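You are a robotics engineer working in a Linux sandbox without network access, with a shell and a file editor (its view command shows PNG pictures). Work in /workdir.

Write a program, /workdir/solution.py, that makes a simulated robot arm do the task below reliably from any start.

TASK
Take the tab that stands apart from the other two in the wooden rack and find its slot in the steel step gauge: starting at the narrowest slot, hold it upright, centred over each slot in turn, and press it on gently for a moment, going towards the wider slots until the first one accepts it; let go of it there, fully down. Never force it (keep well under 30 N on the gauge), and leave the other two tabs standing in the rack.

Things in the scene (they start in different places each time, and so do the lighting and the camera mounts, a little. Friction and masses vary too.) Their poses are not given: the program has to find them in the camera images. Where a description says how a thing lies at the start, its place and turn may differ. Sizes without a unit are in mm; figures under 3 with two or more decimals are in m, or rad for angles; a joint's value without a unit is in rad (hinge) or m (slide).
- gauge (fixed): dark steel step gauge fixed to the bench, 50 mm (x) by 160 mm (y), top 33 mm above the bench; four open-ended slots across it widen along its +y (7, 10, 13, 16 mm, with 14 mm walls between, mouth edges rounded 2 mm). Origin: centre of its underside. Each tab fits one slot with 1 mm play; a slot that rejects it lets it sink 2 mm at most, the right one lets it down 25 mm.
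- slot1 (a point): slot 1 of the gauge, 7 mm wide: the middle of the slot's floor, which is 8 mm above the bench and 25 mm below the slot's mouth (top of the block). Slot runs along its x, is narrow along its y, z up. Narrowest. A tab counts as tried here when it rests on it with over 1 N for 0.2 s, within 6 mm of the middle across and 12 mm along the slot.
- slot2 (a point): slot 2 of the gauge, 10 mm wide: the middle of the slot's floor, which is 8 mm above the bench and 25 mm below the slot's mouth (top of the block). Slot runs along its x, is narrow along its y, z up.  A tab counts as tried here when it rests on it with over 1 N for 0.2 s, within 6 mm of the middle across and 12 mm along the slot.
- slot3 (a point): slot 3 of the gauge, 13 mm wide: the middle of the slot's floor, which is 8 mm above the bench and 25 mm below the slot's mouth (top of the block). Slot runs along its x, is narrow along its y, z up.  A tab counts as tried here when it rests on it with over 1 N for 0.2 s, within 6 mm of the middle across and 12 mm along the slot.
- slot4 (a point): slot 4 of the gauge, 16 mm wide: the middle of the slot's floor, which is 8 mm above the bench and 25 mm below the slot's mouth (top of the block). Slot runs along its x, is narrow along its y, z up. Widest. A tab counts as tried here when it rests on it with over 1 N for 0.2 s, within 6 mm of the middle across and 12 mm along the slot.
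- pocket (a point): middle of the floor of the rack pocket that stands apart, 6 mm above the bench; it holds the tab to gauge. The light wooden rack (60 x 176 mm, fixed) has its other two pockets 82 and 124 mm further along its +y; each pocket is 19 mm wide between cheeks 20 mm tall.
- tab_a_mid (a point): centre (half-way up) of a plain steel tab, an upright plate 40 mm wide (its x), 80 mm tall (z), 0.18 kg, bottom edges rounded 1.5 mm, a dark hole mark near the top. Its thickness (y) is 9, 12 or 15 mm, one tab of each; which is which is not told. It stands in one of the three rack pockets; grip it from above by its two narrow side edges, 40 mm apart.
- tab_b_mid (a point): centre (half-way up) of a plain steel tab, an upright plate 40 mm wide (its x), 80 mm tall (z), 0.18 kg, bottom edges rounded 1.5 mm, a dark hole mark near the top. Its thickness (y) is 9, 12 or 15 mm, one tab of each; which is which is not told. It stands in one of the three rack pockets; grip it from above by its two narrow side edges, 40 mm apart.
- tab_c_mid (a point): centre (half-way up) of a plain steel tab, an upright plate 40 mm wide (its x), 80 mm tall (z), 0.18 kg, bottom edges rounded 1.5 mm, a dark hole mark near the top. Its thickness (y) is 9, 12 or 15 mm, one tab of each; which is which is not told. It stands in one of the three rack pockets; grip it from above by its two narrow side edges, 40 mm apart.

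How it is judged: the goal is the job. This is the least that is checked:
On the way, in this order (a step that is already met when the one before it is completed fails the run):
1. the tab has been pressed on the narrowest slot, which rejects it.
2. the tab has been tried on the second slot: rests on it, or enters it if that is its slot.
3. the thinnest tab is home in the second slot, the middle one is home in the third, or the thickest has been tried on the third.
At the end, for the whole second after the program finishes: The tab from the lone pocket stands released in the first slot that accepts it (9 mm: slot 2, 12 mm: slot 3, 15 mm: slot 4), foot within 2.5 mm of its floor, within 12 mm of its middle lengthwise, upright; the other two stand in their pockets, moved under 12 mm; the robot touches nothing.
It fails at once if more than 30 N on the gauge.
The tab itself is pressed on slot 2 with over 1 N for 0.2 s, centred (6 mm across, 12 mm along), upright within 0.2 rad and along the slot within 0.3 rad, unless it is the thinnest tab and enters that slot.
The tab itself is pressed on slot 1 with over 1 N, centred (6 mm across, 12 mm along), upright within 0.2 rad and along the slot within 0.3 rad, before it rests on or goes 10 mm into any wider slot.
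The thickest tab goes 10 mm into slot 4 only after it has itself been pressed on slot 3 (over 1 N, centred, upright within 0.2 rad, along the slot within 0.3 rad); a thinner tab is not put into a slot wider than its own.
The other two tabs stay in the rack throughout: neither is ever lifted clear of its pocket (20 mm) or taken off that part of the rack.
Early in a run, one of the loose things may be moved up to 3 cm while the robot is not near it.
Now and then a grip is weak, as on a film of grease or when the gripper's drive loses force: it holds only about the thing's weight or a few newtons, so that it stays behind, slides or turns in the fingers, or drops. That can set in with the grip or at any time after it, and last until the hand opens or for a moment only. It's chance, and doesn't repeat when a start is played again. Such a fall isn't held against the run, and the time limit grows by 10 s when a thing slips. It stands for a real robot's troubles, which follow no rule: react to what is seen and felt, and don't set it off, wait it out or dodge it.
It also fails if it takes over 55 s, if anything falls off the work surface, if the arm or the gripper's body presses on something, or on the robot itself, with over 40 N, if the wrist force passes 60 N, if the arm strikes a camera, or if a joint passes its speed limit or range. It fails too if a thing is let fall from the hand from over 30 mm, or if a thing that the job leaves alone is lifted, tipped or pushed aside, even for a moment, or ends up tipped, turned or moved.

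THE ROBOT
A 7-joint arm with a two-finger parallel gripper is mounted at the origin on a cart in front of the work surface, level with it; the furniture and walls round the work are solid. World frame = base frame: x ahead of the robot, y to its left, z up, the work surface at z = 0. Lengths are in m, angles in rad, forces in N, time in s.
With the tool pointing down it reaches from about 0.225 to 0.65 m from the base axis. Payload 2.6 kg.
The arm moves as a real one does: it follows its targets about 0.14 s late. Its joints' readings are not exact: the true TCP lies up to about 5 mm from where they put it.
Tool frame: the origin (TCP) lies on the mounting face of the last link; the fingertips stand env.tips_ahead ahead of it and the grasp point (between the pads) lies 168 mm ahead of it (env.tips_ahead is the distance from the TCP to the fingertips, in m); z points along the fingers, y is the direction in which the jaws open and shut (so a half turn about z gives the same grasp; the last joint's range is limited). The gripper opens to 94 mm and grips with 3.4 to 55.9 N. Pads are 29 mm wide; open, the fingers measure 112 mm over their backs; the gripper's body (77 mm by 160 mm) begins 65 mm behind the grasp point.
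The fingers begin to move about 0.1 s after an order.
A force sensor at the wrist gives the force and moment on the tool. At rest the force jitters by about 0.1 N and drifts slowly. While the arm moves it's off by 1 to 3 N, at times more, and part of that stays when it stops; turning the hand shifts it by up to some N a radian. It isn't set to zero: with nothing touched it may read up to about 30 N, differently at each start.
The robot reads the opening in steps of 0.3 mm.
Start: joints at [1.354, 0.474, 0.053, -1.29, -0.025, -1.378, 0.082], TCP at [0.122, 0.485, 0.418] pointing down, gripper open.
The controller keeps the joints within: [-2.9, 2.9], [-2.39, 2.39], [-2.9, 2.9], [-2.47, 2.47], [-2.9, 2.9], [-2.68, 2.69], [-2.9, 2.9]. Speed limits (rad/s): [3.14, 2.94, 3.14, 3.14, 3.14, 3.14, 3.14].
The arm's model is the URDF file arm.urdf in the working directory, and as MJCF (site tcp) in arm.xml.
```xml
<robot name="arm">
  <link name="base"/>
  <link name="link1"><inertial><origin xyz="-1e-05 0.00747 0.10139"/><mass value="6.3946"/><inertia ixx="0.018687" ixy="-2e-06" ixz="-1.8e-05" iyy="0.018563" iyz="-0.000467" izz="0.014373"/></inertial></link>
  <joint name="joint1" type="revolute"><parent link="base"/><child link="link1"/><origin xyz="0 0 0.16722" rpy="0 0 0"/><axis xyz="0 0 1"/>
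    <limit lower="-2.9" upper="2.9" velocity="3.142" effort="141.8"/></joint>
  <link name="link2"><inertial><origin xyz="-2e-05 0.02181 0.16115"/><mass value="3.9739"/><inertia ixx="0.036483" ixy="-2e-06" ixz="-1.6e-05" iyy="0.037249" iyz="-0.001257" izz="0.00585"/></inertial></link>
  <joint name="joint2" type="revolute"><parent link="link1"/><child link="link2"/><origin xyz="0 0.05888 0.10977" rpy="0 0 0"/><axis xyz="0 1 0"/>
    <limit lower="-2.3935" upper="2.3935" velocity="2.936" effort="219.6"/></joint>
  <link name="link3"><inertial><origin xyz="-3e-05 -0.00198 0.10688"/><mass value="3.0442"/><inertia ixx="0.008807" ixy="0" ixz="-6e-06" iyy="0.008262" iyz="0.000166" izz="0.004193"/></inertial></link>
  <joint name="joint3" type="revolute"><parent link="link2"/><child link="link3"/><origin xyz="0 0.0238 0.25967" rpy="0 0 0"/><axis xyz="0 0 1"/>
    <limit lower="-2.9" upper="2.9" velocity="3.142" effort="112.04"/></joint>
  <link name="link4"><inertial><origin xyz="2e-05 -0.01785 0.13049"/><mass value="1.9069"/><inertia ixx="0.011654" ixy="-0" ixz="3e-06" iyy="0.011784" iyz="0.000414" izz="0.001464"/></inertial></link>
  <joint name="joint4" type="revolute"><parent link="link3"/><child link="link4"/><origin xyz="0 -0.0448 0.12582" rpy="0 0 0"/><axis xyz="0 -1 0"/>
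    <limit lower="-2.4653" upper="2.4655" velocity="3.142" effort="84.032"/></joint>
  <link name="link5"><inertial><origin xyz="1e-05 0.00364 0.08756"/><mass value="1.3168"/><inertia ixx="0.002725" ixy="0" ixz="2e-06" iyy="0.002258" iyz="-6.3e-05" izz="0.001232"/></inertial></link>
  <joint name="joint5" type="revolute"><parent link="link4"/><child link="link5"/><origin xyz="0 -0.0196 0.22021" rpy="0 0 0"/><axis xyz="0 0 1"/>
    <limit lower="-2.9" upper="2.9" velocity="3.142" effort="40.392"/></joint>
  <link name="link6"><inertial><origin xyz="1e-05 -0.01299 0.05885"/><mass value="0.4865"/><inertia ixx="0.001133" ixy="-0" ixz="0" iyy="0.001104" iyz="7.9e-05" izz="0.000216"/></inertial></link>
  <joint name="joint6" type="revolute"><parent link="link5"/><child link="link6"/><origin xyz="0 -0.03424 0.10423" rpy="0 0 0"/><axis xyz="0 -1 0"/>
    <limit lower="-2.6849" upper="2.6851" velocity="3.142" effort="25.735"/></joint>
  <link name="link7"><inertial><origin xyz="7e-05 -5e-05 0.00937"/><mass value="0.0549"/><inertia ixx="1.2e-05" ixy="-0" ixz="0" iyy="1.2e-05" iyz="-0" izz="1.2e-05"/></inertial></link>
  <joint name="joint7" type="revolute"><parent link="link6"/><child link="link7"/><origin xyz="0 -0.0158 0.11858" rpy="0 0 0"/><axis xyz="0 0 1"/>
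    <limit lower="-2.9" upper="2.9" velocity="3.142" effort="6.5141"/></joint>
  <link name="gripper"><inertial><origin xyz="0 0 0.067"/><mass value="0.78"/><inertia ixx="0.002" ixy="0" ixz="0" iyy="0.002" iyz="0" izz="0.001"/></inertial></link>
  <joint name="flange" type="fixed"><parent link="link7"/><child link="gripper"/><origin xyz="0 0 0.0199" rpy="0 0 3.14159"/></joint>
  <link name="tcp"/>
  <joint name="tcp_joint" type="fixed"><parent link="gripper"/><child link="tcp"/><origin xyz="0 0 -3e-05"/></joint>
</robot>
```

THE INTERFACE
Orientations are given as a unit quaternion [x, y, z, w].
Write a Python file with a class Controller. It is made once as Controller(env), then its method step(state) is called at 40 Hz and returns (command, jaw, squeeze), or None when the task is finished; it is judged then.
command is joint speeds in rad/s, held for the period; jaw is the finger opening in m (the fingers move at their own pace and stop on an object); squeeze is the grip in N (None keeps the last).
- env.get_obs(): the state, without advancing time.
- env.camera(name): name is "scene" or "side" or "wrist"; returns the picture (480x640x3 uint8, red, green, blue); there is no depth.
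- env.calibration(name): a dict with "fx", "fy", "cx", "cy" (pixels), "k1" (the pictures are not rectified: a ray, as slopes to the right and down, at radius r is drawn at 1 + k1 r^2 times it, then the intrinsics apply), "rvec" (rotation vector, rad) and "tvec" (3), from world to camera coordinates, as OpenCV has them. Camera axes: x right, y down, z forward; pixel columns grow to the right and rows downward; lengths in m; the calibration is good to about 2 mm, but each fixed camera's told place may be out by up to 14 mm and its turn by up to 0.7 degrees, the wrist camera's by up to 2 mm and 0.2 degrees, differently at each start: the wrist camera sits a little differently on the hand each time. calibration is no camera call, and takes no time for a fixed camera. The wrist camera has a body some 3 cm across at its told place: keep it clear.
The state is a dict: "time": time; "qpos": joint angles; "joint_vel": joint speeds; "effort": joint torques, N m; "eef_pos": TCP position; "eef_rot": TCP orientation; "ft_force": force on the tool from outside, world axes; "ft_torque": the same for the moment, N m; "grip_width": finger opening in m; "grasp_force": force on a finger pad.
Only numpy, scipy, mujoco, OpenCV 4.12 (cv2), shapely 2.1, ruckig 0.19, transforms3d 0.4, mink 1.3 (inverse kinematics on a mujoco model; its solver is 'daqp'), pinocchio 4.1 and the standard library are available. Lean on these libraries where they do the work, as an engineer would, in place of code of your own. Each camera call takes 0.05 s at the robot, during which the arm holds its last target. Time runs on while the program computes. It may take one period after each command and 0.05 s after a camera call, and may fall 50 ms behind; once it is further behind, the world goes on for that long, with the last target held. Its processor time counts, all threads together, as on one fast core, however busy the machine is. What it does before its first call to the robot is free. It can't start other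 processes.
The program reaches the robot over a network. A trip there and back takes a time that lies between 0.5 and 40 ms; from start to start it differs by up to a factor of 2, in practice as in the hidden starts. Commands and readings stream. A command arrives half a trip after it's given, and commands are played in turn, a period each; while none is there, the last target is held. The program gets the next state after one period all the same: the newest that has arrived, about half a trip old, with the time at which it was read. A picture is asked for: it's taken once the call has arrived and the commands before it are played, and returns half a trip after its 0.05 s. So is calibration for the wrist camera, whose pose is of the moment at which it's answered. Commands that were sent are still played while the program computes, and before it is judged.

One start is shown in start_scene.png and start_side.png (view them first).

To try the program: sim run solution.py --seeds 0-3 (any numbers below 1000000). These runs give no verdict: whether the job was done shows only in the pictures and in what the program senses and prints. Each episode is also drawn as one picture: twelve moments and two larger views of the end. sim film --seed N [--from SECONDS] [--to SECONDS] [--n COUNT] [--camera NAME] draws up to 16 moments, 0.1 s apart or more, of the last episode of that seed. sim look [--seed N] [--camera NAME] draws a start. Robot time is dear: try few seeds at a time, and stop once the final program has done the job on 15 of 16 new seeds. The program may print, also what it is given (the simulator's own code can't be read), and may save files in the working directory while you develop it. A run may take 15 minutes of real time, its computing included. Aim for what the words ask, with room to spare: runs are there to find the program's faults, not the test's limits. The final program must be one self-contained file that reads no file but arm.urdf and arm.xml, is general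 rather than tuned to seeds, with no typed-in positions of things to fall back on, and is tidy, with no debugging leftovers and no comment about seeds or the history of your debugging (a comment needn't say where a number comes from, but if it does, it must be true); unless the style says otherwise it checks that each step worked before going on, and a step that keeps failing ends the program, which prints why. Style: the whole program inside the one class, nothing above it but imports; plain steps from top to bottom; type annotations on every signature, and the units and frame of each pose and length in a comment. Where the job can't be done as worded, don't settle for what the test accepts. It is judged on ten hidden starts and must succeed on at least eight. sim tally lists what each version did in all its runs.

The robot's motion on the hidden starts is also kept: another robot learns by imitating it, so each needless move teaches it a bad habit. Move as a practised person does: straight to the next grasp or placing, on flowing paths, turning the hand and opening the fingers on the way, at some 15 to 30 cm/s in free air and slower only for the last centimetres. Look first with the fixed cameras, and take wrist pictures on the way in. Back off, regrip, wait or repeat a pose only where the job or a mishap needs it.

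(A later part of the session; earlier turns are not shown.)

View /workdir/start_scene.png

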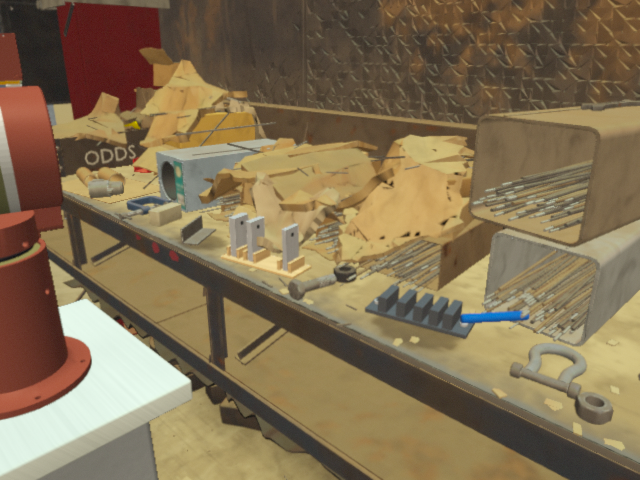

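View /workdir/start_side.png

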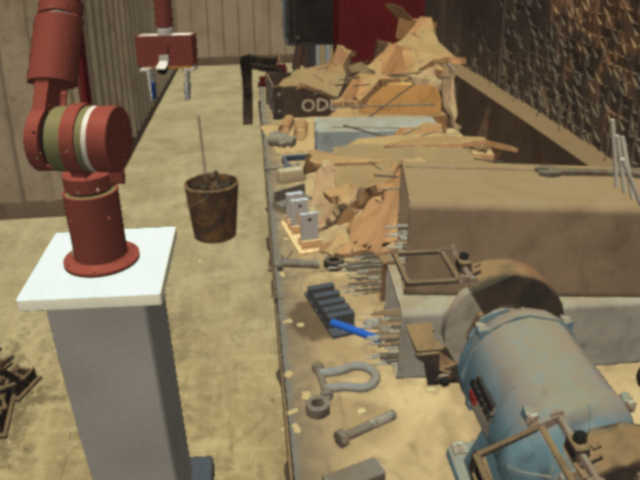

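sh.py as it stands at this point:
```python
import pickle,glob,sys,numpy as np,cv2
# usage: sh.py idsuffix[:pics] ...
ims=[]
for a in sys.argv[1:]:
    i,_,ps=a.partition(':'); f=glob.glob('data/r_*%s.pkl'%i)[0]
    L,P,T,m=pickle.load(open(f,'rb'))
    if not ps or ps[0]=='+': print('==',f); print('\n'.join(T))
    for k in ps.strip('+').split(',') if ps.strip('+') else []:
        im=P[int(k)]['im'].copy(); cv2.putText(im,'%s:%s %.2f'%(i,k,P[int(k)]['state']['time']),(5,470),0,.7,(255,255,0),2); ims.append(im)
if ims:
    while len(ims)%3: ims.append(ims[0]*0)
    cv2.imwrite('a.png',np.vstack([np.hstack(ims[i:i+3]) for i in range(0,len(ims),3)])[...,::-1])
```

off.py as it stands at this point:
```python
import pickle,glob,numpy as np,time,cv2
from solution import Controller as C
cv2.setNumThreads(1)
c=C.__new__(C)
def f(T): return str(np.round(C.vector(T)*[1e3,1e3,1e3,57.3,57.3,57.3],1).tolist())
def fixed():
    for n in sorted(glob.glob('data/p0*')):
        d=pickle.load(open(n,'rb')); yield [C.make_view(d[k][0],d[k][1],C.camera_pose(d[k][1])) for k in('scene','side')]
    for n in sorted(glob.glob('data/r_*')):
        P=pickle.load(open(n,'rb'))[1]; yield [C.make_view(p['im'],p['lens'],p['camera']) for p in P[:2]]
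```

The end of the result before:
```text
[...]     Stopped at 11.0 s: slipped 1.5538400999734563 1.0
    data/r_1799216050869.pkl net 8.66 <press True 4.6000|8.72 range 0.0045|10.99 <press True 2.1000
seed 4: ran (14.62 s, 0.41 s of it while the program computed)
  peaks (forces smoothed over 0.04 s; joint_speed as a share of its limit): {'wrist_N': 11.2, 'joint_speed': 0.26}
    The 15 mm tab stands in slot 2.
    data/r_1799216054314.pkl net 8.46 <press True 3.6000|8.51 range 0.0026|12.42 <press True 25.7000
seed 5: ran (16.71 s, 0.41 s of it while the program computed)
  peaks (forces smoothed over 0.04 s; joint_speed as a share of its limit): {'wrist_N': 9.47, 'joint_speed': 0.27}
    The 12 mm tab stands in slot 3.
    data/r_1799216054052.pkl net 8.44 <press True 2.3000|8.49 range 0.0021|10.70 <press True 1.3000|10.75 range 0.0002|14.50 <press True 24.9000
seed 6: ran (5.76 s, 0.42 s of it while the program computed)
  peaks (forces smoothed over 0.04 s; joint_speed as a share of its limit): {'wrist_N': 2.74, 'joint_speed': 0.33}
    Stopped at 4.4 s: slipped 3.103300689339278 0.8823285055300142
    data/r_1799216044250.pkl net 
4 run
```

```bash
cd /workdir; python3 sh.py 50869:+4,6,-1 54314:+4,-2,-1 44250:+3,4,5 | grep -v "fit G.*0.0, 0.0\] m"
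```

View /workdir/a.png

```text
== data/r_1799216050869.pkl
0.00 PIC 0
0.00 PIC 1
0.00    fit G [425.8, -220.7, -0.0, -178.1, 0.0, -0.0] m0.48 s1.000
0.00 >approach [457.9, 82.7, 6.0, 5.7, 0.0, 0.0]
2.36 PIC 2
2.42    fit t12 [456.4, 92.0, 6.0, 5.4, 0.0, 0.0] m0.76 s0.977
2.99 PIC 3
3.04    fit t12 [456.3, 91.5, 4.8, 5.3, 0.0, -0.0] m1.00 s0.978
3.04 <approach [456.3, 91.5, 4.8, 5.3, 0.0, -0.0]
3.04 >close_on [456.3, 91.5, 4.8, 5.3, 0.0, -0.0]
3.92 PIC 4
3.98    fit t12 [454.9, 90.5, 5.1, 5.3, 0.1, -0.0] m0.98 s0.991
3.98 grip [-1.3, -0.8, -51.8, -0.1, -0.0, 0.0] 0.0120
3.98 <close_on None
3.98 >lift_from_pocket
4.35 PIC 5
4.40    fit t12 [451.4, 87.9, 12.8, 5.2, 0.7, -0.2] m1.00 s1.000
4.40 <lift_from_pocket None
4.40 >carry_to_gauge
4.85 PIC 6
4.90    fit t12 [458.1, 71.3, 59.0, 5.4, -0.5, 0.0] m1.00 s1.000
4.90    fit t12 [457.6, 72.5, 60.0, 5.3, -0.4, 0.5] m0.99 s1.000
4.90 grip [-0.3, -0.4, -52.2, -0.1, 0.1, 0.5] 0.0120
6.12 PIC 7
6.18    fit t12 [440.8, -218.4, 61.4, 3.4, -0.2, 0.4] m1.00 s1.000
6.18    fit G [433.9, -213.3, 2.2, -177.6, 0.0, -0.0] m0.44 s1.000
6.73 PIC 8
6.78    fit t12 [436.8, -261.8, 45.4, 2.4, -0.1, 0.1] m1.00 s1.000
6.78    fit G [434.3, -214.2, 3.2, 2.5, -0.1, -0.0] m0.98 s1.000
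6.78    fit G [434.3, -214.1, 3.2, -177.5, -0.0, 0.1] m0.58 s1.000
6.78 <carry_to_gauge None
6.78 >try_slot 0
6.78 >press 0 0.3000
8.66 <press True 4.6000
8.66 PIC 9
8.72    fit t12 [436.6, -255.2, 32.1, 2.6, -0.1, -0.1] m1.00 s1.000
8.72 range 0.0045
8.72 <try_slot False
8.72 >hop_to 1
8.82 >raise_to 0.0010
9.27 <raise_to None
9.27 PIC 10
9.32    fit t12 [432.9, -253.4, 34.1, 2.5, 0.4, 0.2] m1.00 s1.000
9.72 <hop_to None
9.72 >try_slot 1
9.72 >press 1 0.3000
10.99 <press True 2.1000
10.99 PIC 11
11.05    fit t12 [435.9, -233.9, 30.8, 2.6, -0.2, -0.0] m1.00 s1.000
== data/r_1799216054314.pkl
0.00 PIC 0
0.00 PIC 1
0.00 >approach [456.2, 132.5, 6.0, -8.1, 0.0, 0.0]
2.14 PIC 2
2.19    fit t12 [456.2, 110.0, 5.8, 9.4, 0.0, 0.0] m0.92 s0.812
2.84 PIC 3
2.90    fit t12 [458.8, 102.5, 2.4, -5.8, 0.0, -0.0] m0.93 s0.747
2.90 <approach [458.8, 102.5, 2.4, -5.8, 0.0, -0.0]
2.90 >close_on [458.8, 102.5, 2.4, -5.8, 0.0, -0.0]
3.85 PIC 4
3.90    fit t9 [460.2, 101.7, 2.6, -5.7, -0.0, 0.0] m0.98 s1.006
3.90 grip [1.1, -1.1, -52.7, -0.1, -0.0, 0.0] 0.0090
3.90 <close_on None
3.90 >lift_from_pocket
4.28 PIC 5
4.33    fit t9 [452.9, 99.8, 11.2, -5.9, 0.7, -0.4] m1.00 s1.000
4.33 <lift_from_pocket None
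4.33 >carry_to_gauge
4.78 PIC 6
4.83    fit t9 [461.4, 79.5, 61.0, -6.5, -0.6, 0.1] m1.00 s1.000
4.83    fit t9 [461.4, 79.5, 61.0, -6.5, -0.6, 0.2] m0.99 s1.000
4.83 grip [-0.6, -0.7, -52.1, -0.1, -0.0, 0.0] 0.0090
6.03 PIC 7
6.08    fit t9 [450.3, -201.0, 62.5, -10.1, -0.3, 0.0] m1.00 s1.000
6.08    fit G [462.3, -206.7, 0.4, -11.7, 0.0, -0.0] m1.00 s1.000
6.08    fit G [462.2, -208.5, -0.8, 168.5, -0.0, -0.0] m0.48 s1.000
6.68 PIC 8
6.73    fit t9 [453.3, -249.4, 45.4, -11.6, -0.2, -0.0] m1.00 s1.000
6.73    fit G [462.3, -208.4, 0.5, -11.7, -0.0, -0.0] m1.00 s1.000
6.73    fit G [462.3, -208.3, 0.3, 168.3, 0.0, 0.1] m0.60 s1.000
6.73 <carry_to_gauge None
6.73 >try_slot 0
6.73 >press 0 0.3000
8.46 <press True 3.6000
8.46 PIC 9
8.51    fit t9 [454.8, -248.1, 31.0, -11.8, -0.1, -0.1] m1.00 s1.000
8.51 range 0.0026
8.51 <try_slot False
8.51 >hop_to 1
8.61 >raise_to 0.0010
9.08 <raise_to None
9.08 PIC 10
9.14    fit t9 [450.9, -246.7, 33.1, -11.8, 0.4, -0.0] m1.00 s1.000
9.54 <hop_to None
9.54 >try_slot 1
9.54 >press 1 1.2000
12.42 <press True 25.7000
12.42 PIC 11
12.47    fit t9 [458.5, -227.8, 6.9, -11.7, -0.1, -0.1] m1.00 s1.000
12.47 <try_slot True
12.47 >let_go 1
12.47 >open_hand
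12.64 <open_hand None
13.27 PIC 12
13.32    fit t12 [457.7, -231.1, 6.5, -11.8, -0.0, -0.0] m0.66 s1.436
13.32 <let_go None
== data/r_1799216044250.pkl
0.00 PIC 0
0.00 PIC 1
0.00    fit G [466.5, -165.4, 0.0, 176.5, 0.0, -0.0] m0.59 s1.000
0.00 >approach [512.3, 104.1, 6.0, 14.3, 0.0, 0.0]
2.33 PIC 2
2.38    fit t12 [487.5, 56.2, 6.0, 13.8, 0.0, 0.0] m0.91 s1.031
3.00 PIC 3
3.06    fit t12 [490.1, 55.6, 6.5, 11.1, 0.0, -0.0] m0.80 s1.254
3.06 <approach [490.1, 55.6, 6.5, 11.1, 0.0, -0.0]
3.06 >close_on [490.1, 55.6, 6.5, 11.1, 0.0, -0.0]
3.98 PIC 4
4.03    fit t15 [489.0, 54.6, 6.8, 11.1, 0.1, 0.0] m0.91 s1.005
4.03 grip [-0.9, -0.9, -51.8, -0.0, -0.0, 0.0] 0.0150
4.03 <close_on None
4.03 >lift_from_pocket
4.41 PIC 5
4.46    fit t15 [483.7, 53.4, 14.2, 11.0, 0.7, -0.1] m0.88 s1.000
```

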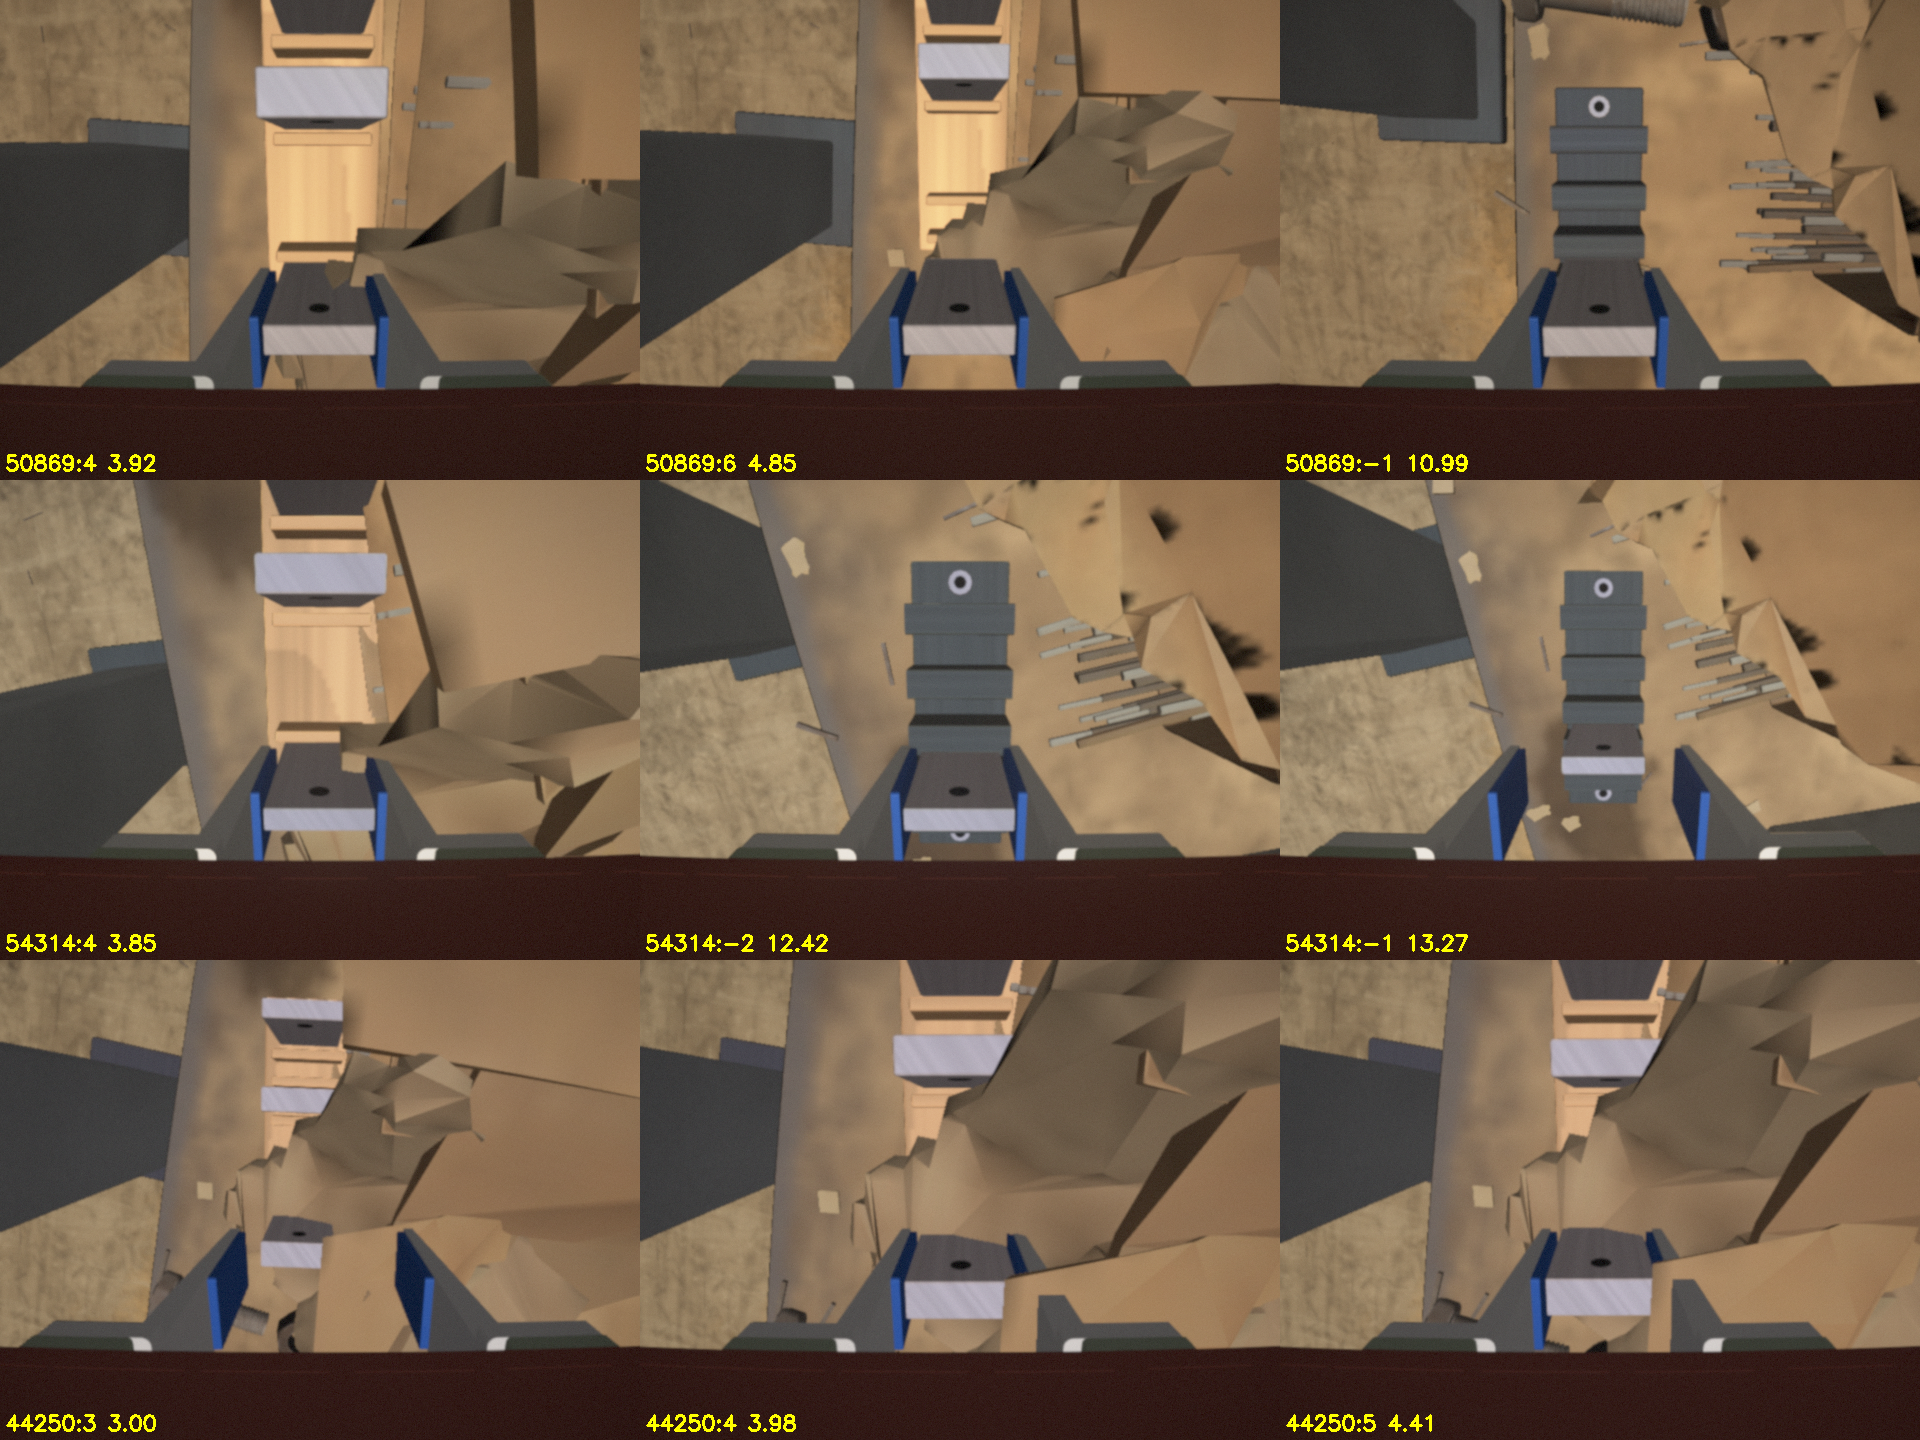

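```bash
cd /workdir; cat > t5.py <<'E'
from off import *
import sys
for a in sys.argv[1:]:
    L,P,T,m=pickle.load(open(glob.glob('data/r_*%s.pkl'%a)[0],'rb')); print(a)
    for p in P[4:]:
        g=cv2.GaussianBlur(p['im'].astype('f4'),(0,0),.8)[300:375,290:305].mean(1); d=np.linalg.norm(g[2:]-g[:-2],axis=1)
        pk=[i for i in range(1,len(d)-1) if d[i]>d[i-1] and d[i]>=d[i+1] and d[i]>15]
        print('  %.2f'%p['state']['time'],p['tag'],[round(float(301+i+.5*(d[i-1]-d[i+1])/(d[i-1]-2*d[i]+d[i+1])),1) for i in pk],round(p['state']['grip_width'],4),round(p['state']['grasp_force'],1))
    if a in('44250','50869'):
      for l in L:
        s=l[0]
        if 3.55<s['time']<4.5: print('%.2f'%s['time'],(s['ft_force']-L[0][0]['ft_force']).round(1),'%.4f %.1f'%(s['grip_width'],s['grasp_force']),(l[1][:3]*1e3).round(1),(l[2][:3]*1e3).round(1),np.degrees(l[2][3:]).round(1))
E
python3 t5.py 44250 50869 54314 54052
```

```text
44250
  3.98 close_on [321.1, 358.3] 0.0398 40.2
  4.41 lift_from_pocket [318.1, 355.0] 0.0398 40.0
3.56 [-0.6 -1.5 -0.4] 0.0681 0.0 [489.2  55.9  74.7] [491.3  56.8  97.6] [12.6 -0.6 -0. ]
3.58 [-0.8 -0.8  0.9] 0.0681 0.0 [489.3  55.8  71.7] [491.   56.7  94.1] [12.5 -0.5 -0. ]
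3.61 [-0.9 -0.6  1.4] 0.0681 0.0 [489.4  55.8  68.8] [490.6  56.6  90.5] [12.4 -0.4 -0. ]
3.63 [-1.5 -0.5  0.7] 0.0681 0.0 [489.5  55.8  66.2] [490.3  56.4  86.8] [12.3 -0.3 -0. ]
3.66 [-1.5 -0.2 -0.2] 0.0681 0.0 [489.6  55.8  63.8] [490.   56.3  83.1] [12.2 -0.2 -0. ]
3.68 [-1.4  0.5 -0.7] 0.0681 0.0 [489.7  55.7  61.8] [489.8  56.2  79.6] [12.1 -0.1 -0. ]
3.71 [-1.   0.1 -0.3] 0.0681 0.0 [489.8  55.7  60.4] [489.6  56.1  76.2] [12.  -0.1  0. ]
3.73 [-0.3 -0.4 -0.5] 0.0681 0.0 [489.8  55.7  59.4] [489.5  56.   72.9] [11.9 -0.   0. ]
3.76 [-0.4 -1.4 -0. ] 0.0681 0.0 [489.9  55.7  58.9] [489.4  55.9  69.9] [11.8  0.   0. ]
3.78 [-1.1  0.5  0. ] 0.0681 0.0 [490.   55.7  58.6] [489.3  55.9  67.2] [11.7  0.1  0. ]
3.81 [-0.5 -0.5 -0.3] 0.0681 0.0 [490.1  55.6  58.5] [489.3  55.8  64.8] [11.6  0.1  0. ]
3.83 [-0.9 -0.7 -0.9] 0.0681 0.0 [490.1  55.6  58.5] [489.2  55.7  62.8] [11.5  0.1  0. ]
3.86 [-0.5  0.3 -1.2] 0.0660 0.0 [490.1  55.6  58.5] [489.1  55.7  61.1] [11.4  0.1  0. ]
3.88 [-0.7  0.3 -0.8] 0.0621 0.0 [490.1  55.6  58.5] [489.2  55.6  60. ] [11.3  0.2  0. ]
3.91 [-0.6  0.7 -0.8] 0.0569 0.0 [490.1  55.6  58.5] [489.2  55.6  59.2] [11.2  0.2  0. ]
3.93 [-0.   0.6 -1. ] 0.0511 0.0 [490.1  55.6  58.5] [489.4  55.6  58.7] [11.2  0.1  0. ]
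3.96 [ 0.1  0.6 -0.7] 0.0448 0.0 [490.1  55.6  58.5] [489.6  55.6  58.6] [11.2  0.1  0. ]
3.98 [-0.4  0.8  0.2] 0.0398 40.2 [490.1  55.6  58.6] [489.8  55.6  58.6] [11.1  0.1  0. ]
4.06 [-1.   0.4  0.4] 0.0398 40.0 [490.1  55.6  58.7] [490.   55.6  58.6] [11.1  0.  -0. ]
4.08 [-1.3  0.2  0.3] 0.0398 40.0 [490.1  55.6  59. ] [490.1  55.7  58.6] [11.1  0.  -0. ]
4.11 [-1.1  0.1  0.1] 0.0398 40.0 [490.1  55.6  59.7] [490.1  55.7  58.6] [11.1  0.   0. ]
4.13 [-0.9  0.3 -0.1] 0.0398 40.0 [490.1  55.6  60.8] [490.2  55.7  58.6] [11.1  0.   0. ]
4.16 [-0.8  0.3 -0.1] 0.0398 40.0 [490.1  55.6  62.4] [490.2  55.7  58.6] [11.1  0.   0. ]
4.18 [-0.9  0.2 -0.1] 0.0398 40.0 [490.1  55.6  64.5] [490.2  55.7  58.6] [11.1  0.   0. ]
4.21 [-0.9  0.3 -0. ] 0.0398 16.9 [490.1  55.6  67.1] [490.2  55.7  58.6] [11.1  0.   0. ]
4.23 [-0.8  0.2 -0.4] 0.0398 10.0 [490.1  55.6  70.1] [490.2  55.7  58.6] [11.1  0.   0. ]
4.26 [-0.2  0.5 -1.2] 0.0398 8.3 [490.1  55.6  73.4] [490.2  55.7  58.7] [11.1  0.  -0. ]
4.28 [ 0.8  1.3 -1.5] 0.0401 7.8 [490.1  55.6  76.8] [489.8  55.6  59.1] [11.1  0.1 -0. ]
4.31 [ 0.4  1.1 -1.2] 0.0401 7.7 [490.1  55.6  80.3] [489.   55.4  60. ] [11.1  0.2 -0. ]
4.33 [-0.3  1.1 -2. ] 0.0398 40.0 [490.1  55.6  83.8] [487.8  55.1  61.3] [11.1  0.4 -0. ]
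4.36 [-0.2  1.3 -2.3] 0.0398 40.0 [490.1  55.6  87.3] [486.7  54.8  63.1] [11.1  0.6 -0. ]
4.38 [-1.   1.1 -2.8] 0.0398 40.0 [490.1  55.6  90.8] [485.9  54.5  65.6] [11.1  0.7 -0.1]
4.41 [-1.6  0.9 -3.1] 0.0398 40.0 [490.1  55.6  90.8] [485.8  54.4  68.8] [11.1  0.7 -0.1]
50869
  3.92 close_on [324.9, 354.3] 0.0398 40.1
  4.35 lift_from_pocket [324.9, 354.3] 0.0398 40.0
  4.85 carry_to_gauge [324.8, 354.2] 0.0398 38.2
  6.12 carry_to_gauge [324.8, 354.5] 0.0398 38.2
  6.73 carry_to_gauge [324.7, 354.3] 0.0398 38.2
  8.66 try_slot [325.4, 355.1] 0.0398 38.2
  9.27 hop_to [325.4, 355.0] 0.0398 38.2
  10.99 try_slot [326.4, 355.9] 0.0398 38.2
3.57 [-1.7  0.6  0.4] 0.0681 0.0 [456.4  91.4  63.9] [457.3  91.3  82.9] [ 5.3 -0.1  0. ]
3.59 [-0.6  0.2  0.3] 0.0681 0.0 [456.4  91.4  61.6] [457.2  91.3  79.7] [ 5.3 -0.1  0. ]
3.62 [-0.1 -0.3 -0.7] 0.0681 0.0 [456.4  91.4  59.8] [457.   91.3  76.5] [ 5.3 -0.1  0. ]
3.64 [ 0.2 -0.9 -0.1] 0.0681 0.0 [456.4  91.4  58.4] [456.9  91.3  73.5] [ 5.3 -0.   0. ]
3.67 [-0.  -0.5 -0.1] 0.0681 0.0 [456.4  91.4  57.6] [456.8  91.3  70.5] [ 5.3 -0.   0. ]
3.69 [ 0.4 -0.  -0.3] 0.0681 0.0 [456.3  91.5  57.1] [456.7  91.3  67.7] [ 5.3 -0.   0. ]
3.72 [ 0.2 -0.5 -0.4] 0.0681 0.0 [456.3  91.5  56.9] [456.5  91.3  65.2] [5.3 0.  0. ]
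3.74 [0.2 0.2 0.2] 0.0681 0.0 [456.3  91.5  56.8] [456.3  91.2  62.9] [ 5.3  0.1 -0. ]
3.77 [0.4 0.4 0.1] 0.0681 0.0 [456.3  91.5  56.8] [456.1  91.2  60.9] [ 5.3  0.1 -0. ]
3.79 [ 0.3  0.6 -0.8] 0.0660 0.0 [456.3  91.5  56.8] [455.9  91.2  59.3] [ 5.3  0.1 -0. ]
3.82 [ 0.8  0.3 -0.5] 0.0621 0.0 [456.3  91.5  56.8] [455.8  91.2  58.2] [ 5.3  0.2 -0. ]
3.84 [-0.2 -0.1 -0.8] 0.0569 0.0 [456.3  91.5  56.8] [455.7  91.2  57.4] [ 5.3  0.2 -0. ]
3.87 [-0.5  0.2 -0.9] 0.0511 0.0 [456.3  91.5  56.8] [455.8  91.3  57. ] [ 5.3  0.1 -0. ]
3.89 [-0.4  0.1 -0.7] 0.0448 0.0 [456.3  91.5  56.8] [456.   91.3  56.8] [ 5.3  0.1 -0. ]
3.92 [-3.2  0.6  1.1] 0.0398 40.1 [456.3  91.5  56.8] [456.2  91.4  56.9] [ 5.3  0.1 -0. ]
4.00 [-0.5 -0.   1.5] 0.0398 40.0 [456.3  91.5  57. ] [456.3  91.5  56.9] [ 5.3  0.  -0. ]
4.03 [-1.2 -0.2  1.9] 0.0398 40.0 [456.3  91.5  57.3] [456.3  91.5  56.9] [ 5.3  0.  -0. ]
4.05 [-1.3 -0.2  2. ] 0.0398 40.0 [456.3  91.5  58. ] [456.3  91.5  56.9] [ 5.3  0.  -0. ]
4.08 [-1.4 -0.2  1.9] 0.0398 40.0 [456.3  91.5  59.1] [456.3  91.5  56.9] [ 5.3  0.  -0. ]
4.10 [-1.3 -0.1  1.9] 0.0398 40.0 [456.3  91.5  60.7] [456.3  91.5  56.9] [ 5.3  0.  -0. ]
4.12 [-1.3 -0.2  2. ] 0.0398 40.0 [456.3  91.5  62.8] [456.3  91.5  56.9] [ 5.3  0.  -0. ]
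4.15 [-1.2 -0.2  1.9] 0.0398 40.0 [456.3  91.5  65.4] [456.3  91.5  56.9] [ 5.3  0.  -0. ]
4.17 [-1.  -0.2  0.1] 0.0398 40.0 [456.3  91.5  68.4] [456.3  91.5  56.9] [ 5.3  0.  -0. ]
4.20 [ 0.8  0.4 -3.4] 0.0398 40.0 [456.3  91.5  71.6] [456.4  91.5  57. ] [ 5.3  0.  -0. ]
4.22 [ 1.4  0.3 -3.3] 0.0398 40.0 [456.3  91.5  75.1] [456.2  91.4  57.5] [ 5.3  0.  -0. ]
4.25 [ 0.8 -0.4 -3.5] 0.0398 40.0 [456.3  91.5  78.6] [455.4  91.2  58.4] [ 5.3  0.2 -0.1]
4.28 [ 1.   0.1 -3.5] 0.0398 40.0 [456.3  91.5  82.1] [454.2  90.7  59.7] [ 5.3  0.3 -0.1]
4.30 [ 0.  -0.4 -3.5] 0.0398 40.0 [456.3  91.5  85.6] [453.   90.3  61.6] [ 5.3  0.5 -0.2]
4.33 [-0.4 -0.8 -4.9] 0.0398 40.0 [456.3  91.5  89.1] [452.3  89.9  64.1] [ 5.3  0.6 -0.2]
4.35 [-1.  -1.6 -4.2] 0.0398 40.0 [456.3  91.5  92.5] [452.1  89.7  67.2] [ 5.3  0.7 -0.2]
4.42 [-0.1  0.2 -2.1] 0.0398 40.0 [456.2  91.4  95.9] [454.   89.8  78.5] [ 5.4  0.3 -0.3]
4.45 [-1.  -0.1 -1. ] 0.0398 40.0 [456.   91.2  99.1] [455.1  90.   82. ] [ 5.4  0.1 -0.3]
4.47 [ 0.2  0.6 -1.4] 0.0398 40.0 [455.7  90.7 102. ] [456.   90.1  85.2] [ 5.4 -0.  -0.2]
54314
  3.85 close_on [327.9, 350.3, 363.7] 0.0396 40.3
  4.28 lift_from_pocket [327.8, 350.2] 0.0396 40.0
  4.78 carry_to_gauge [327.9, 350.1] 0.0396 40.0
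  6.03 carry_to_gauge [327.8, 350.3, 360.2] 0.0396 40.0
  6.68 carry_to_gauge [327.8, 350.0] 0.0396 40.0
  8.46 try_slot [327.6, 350.0] 0.0396 40.0
  9.08 hop_to [327.8, 350.1] 0.0396 40.0
  12.42 try_slot [328.1, 350.7, 362.6] 0.0396 40.0
  13.27 let_go [322.6, 335.7, 348.2] 0.0681 0.0
54052
  4.45 close_on [324.2, 354.0] 0.0398 40.2
  4.88 lift_from_pocket [324.2, 354.3, 366.3] 0.0398 40.0
  5.38 carry_to_gauge [324.2, 353.9] 0.0398 40.0
  6.28 carry_to_gauge [324.2, 353.9] 0.0398 40.0
  6.86 carry_to_gauge [324.1, 354.0] 0.0398 40.0
  8.44 try_slot [324.3, 354.1] 0.0398 40.0
  9.04 hop_to [324.1, 353.9] 0.0398 40.0
  10.70 try_slot [324.3, 354.2] 0.0398 40.0
  11.32 hop_to [324.1, 354.0] 0.0398 40.0
  14.50 try_slot [324.3, 354.3, 361.6] 0.0398 40.0
  15.36 let_go [317.9, 327.5, 354.3] 0.0681 0.0
```

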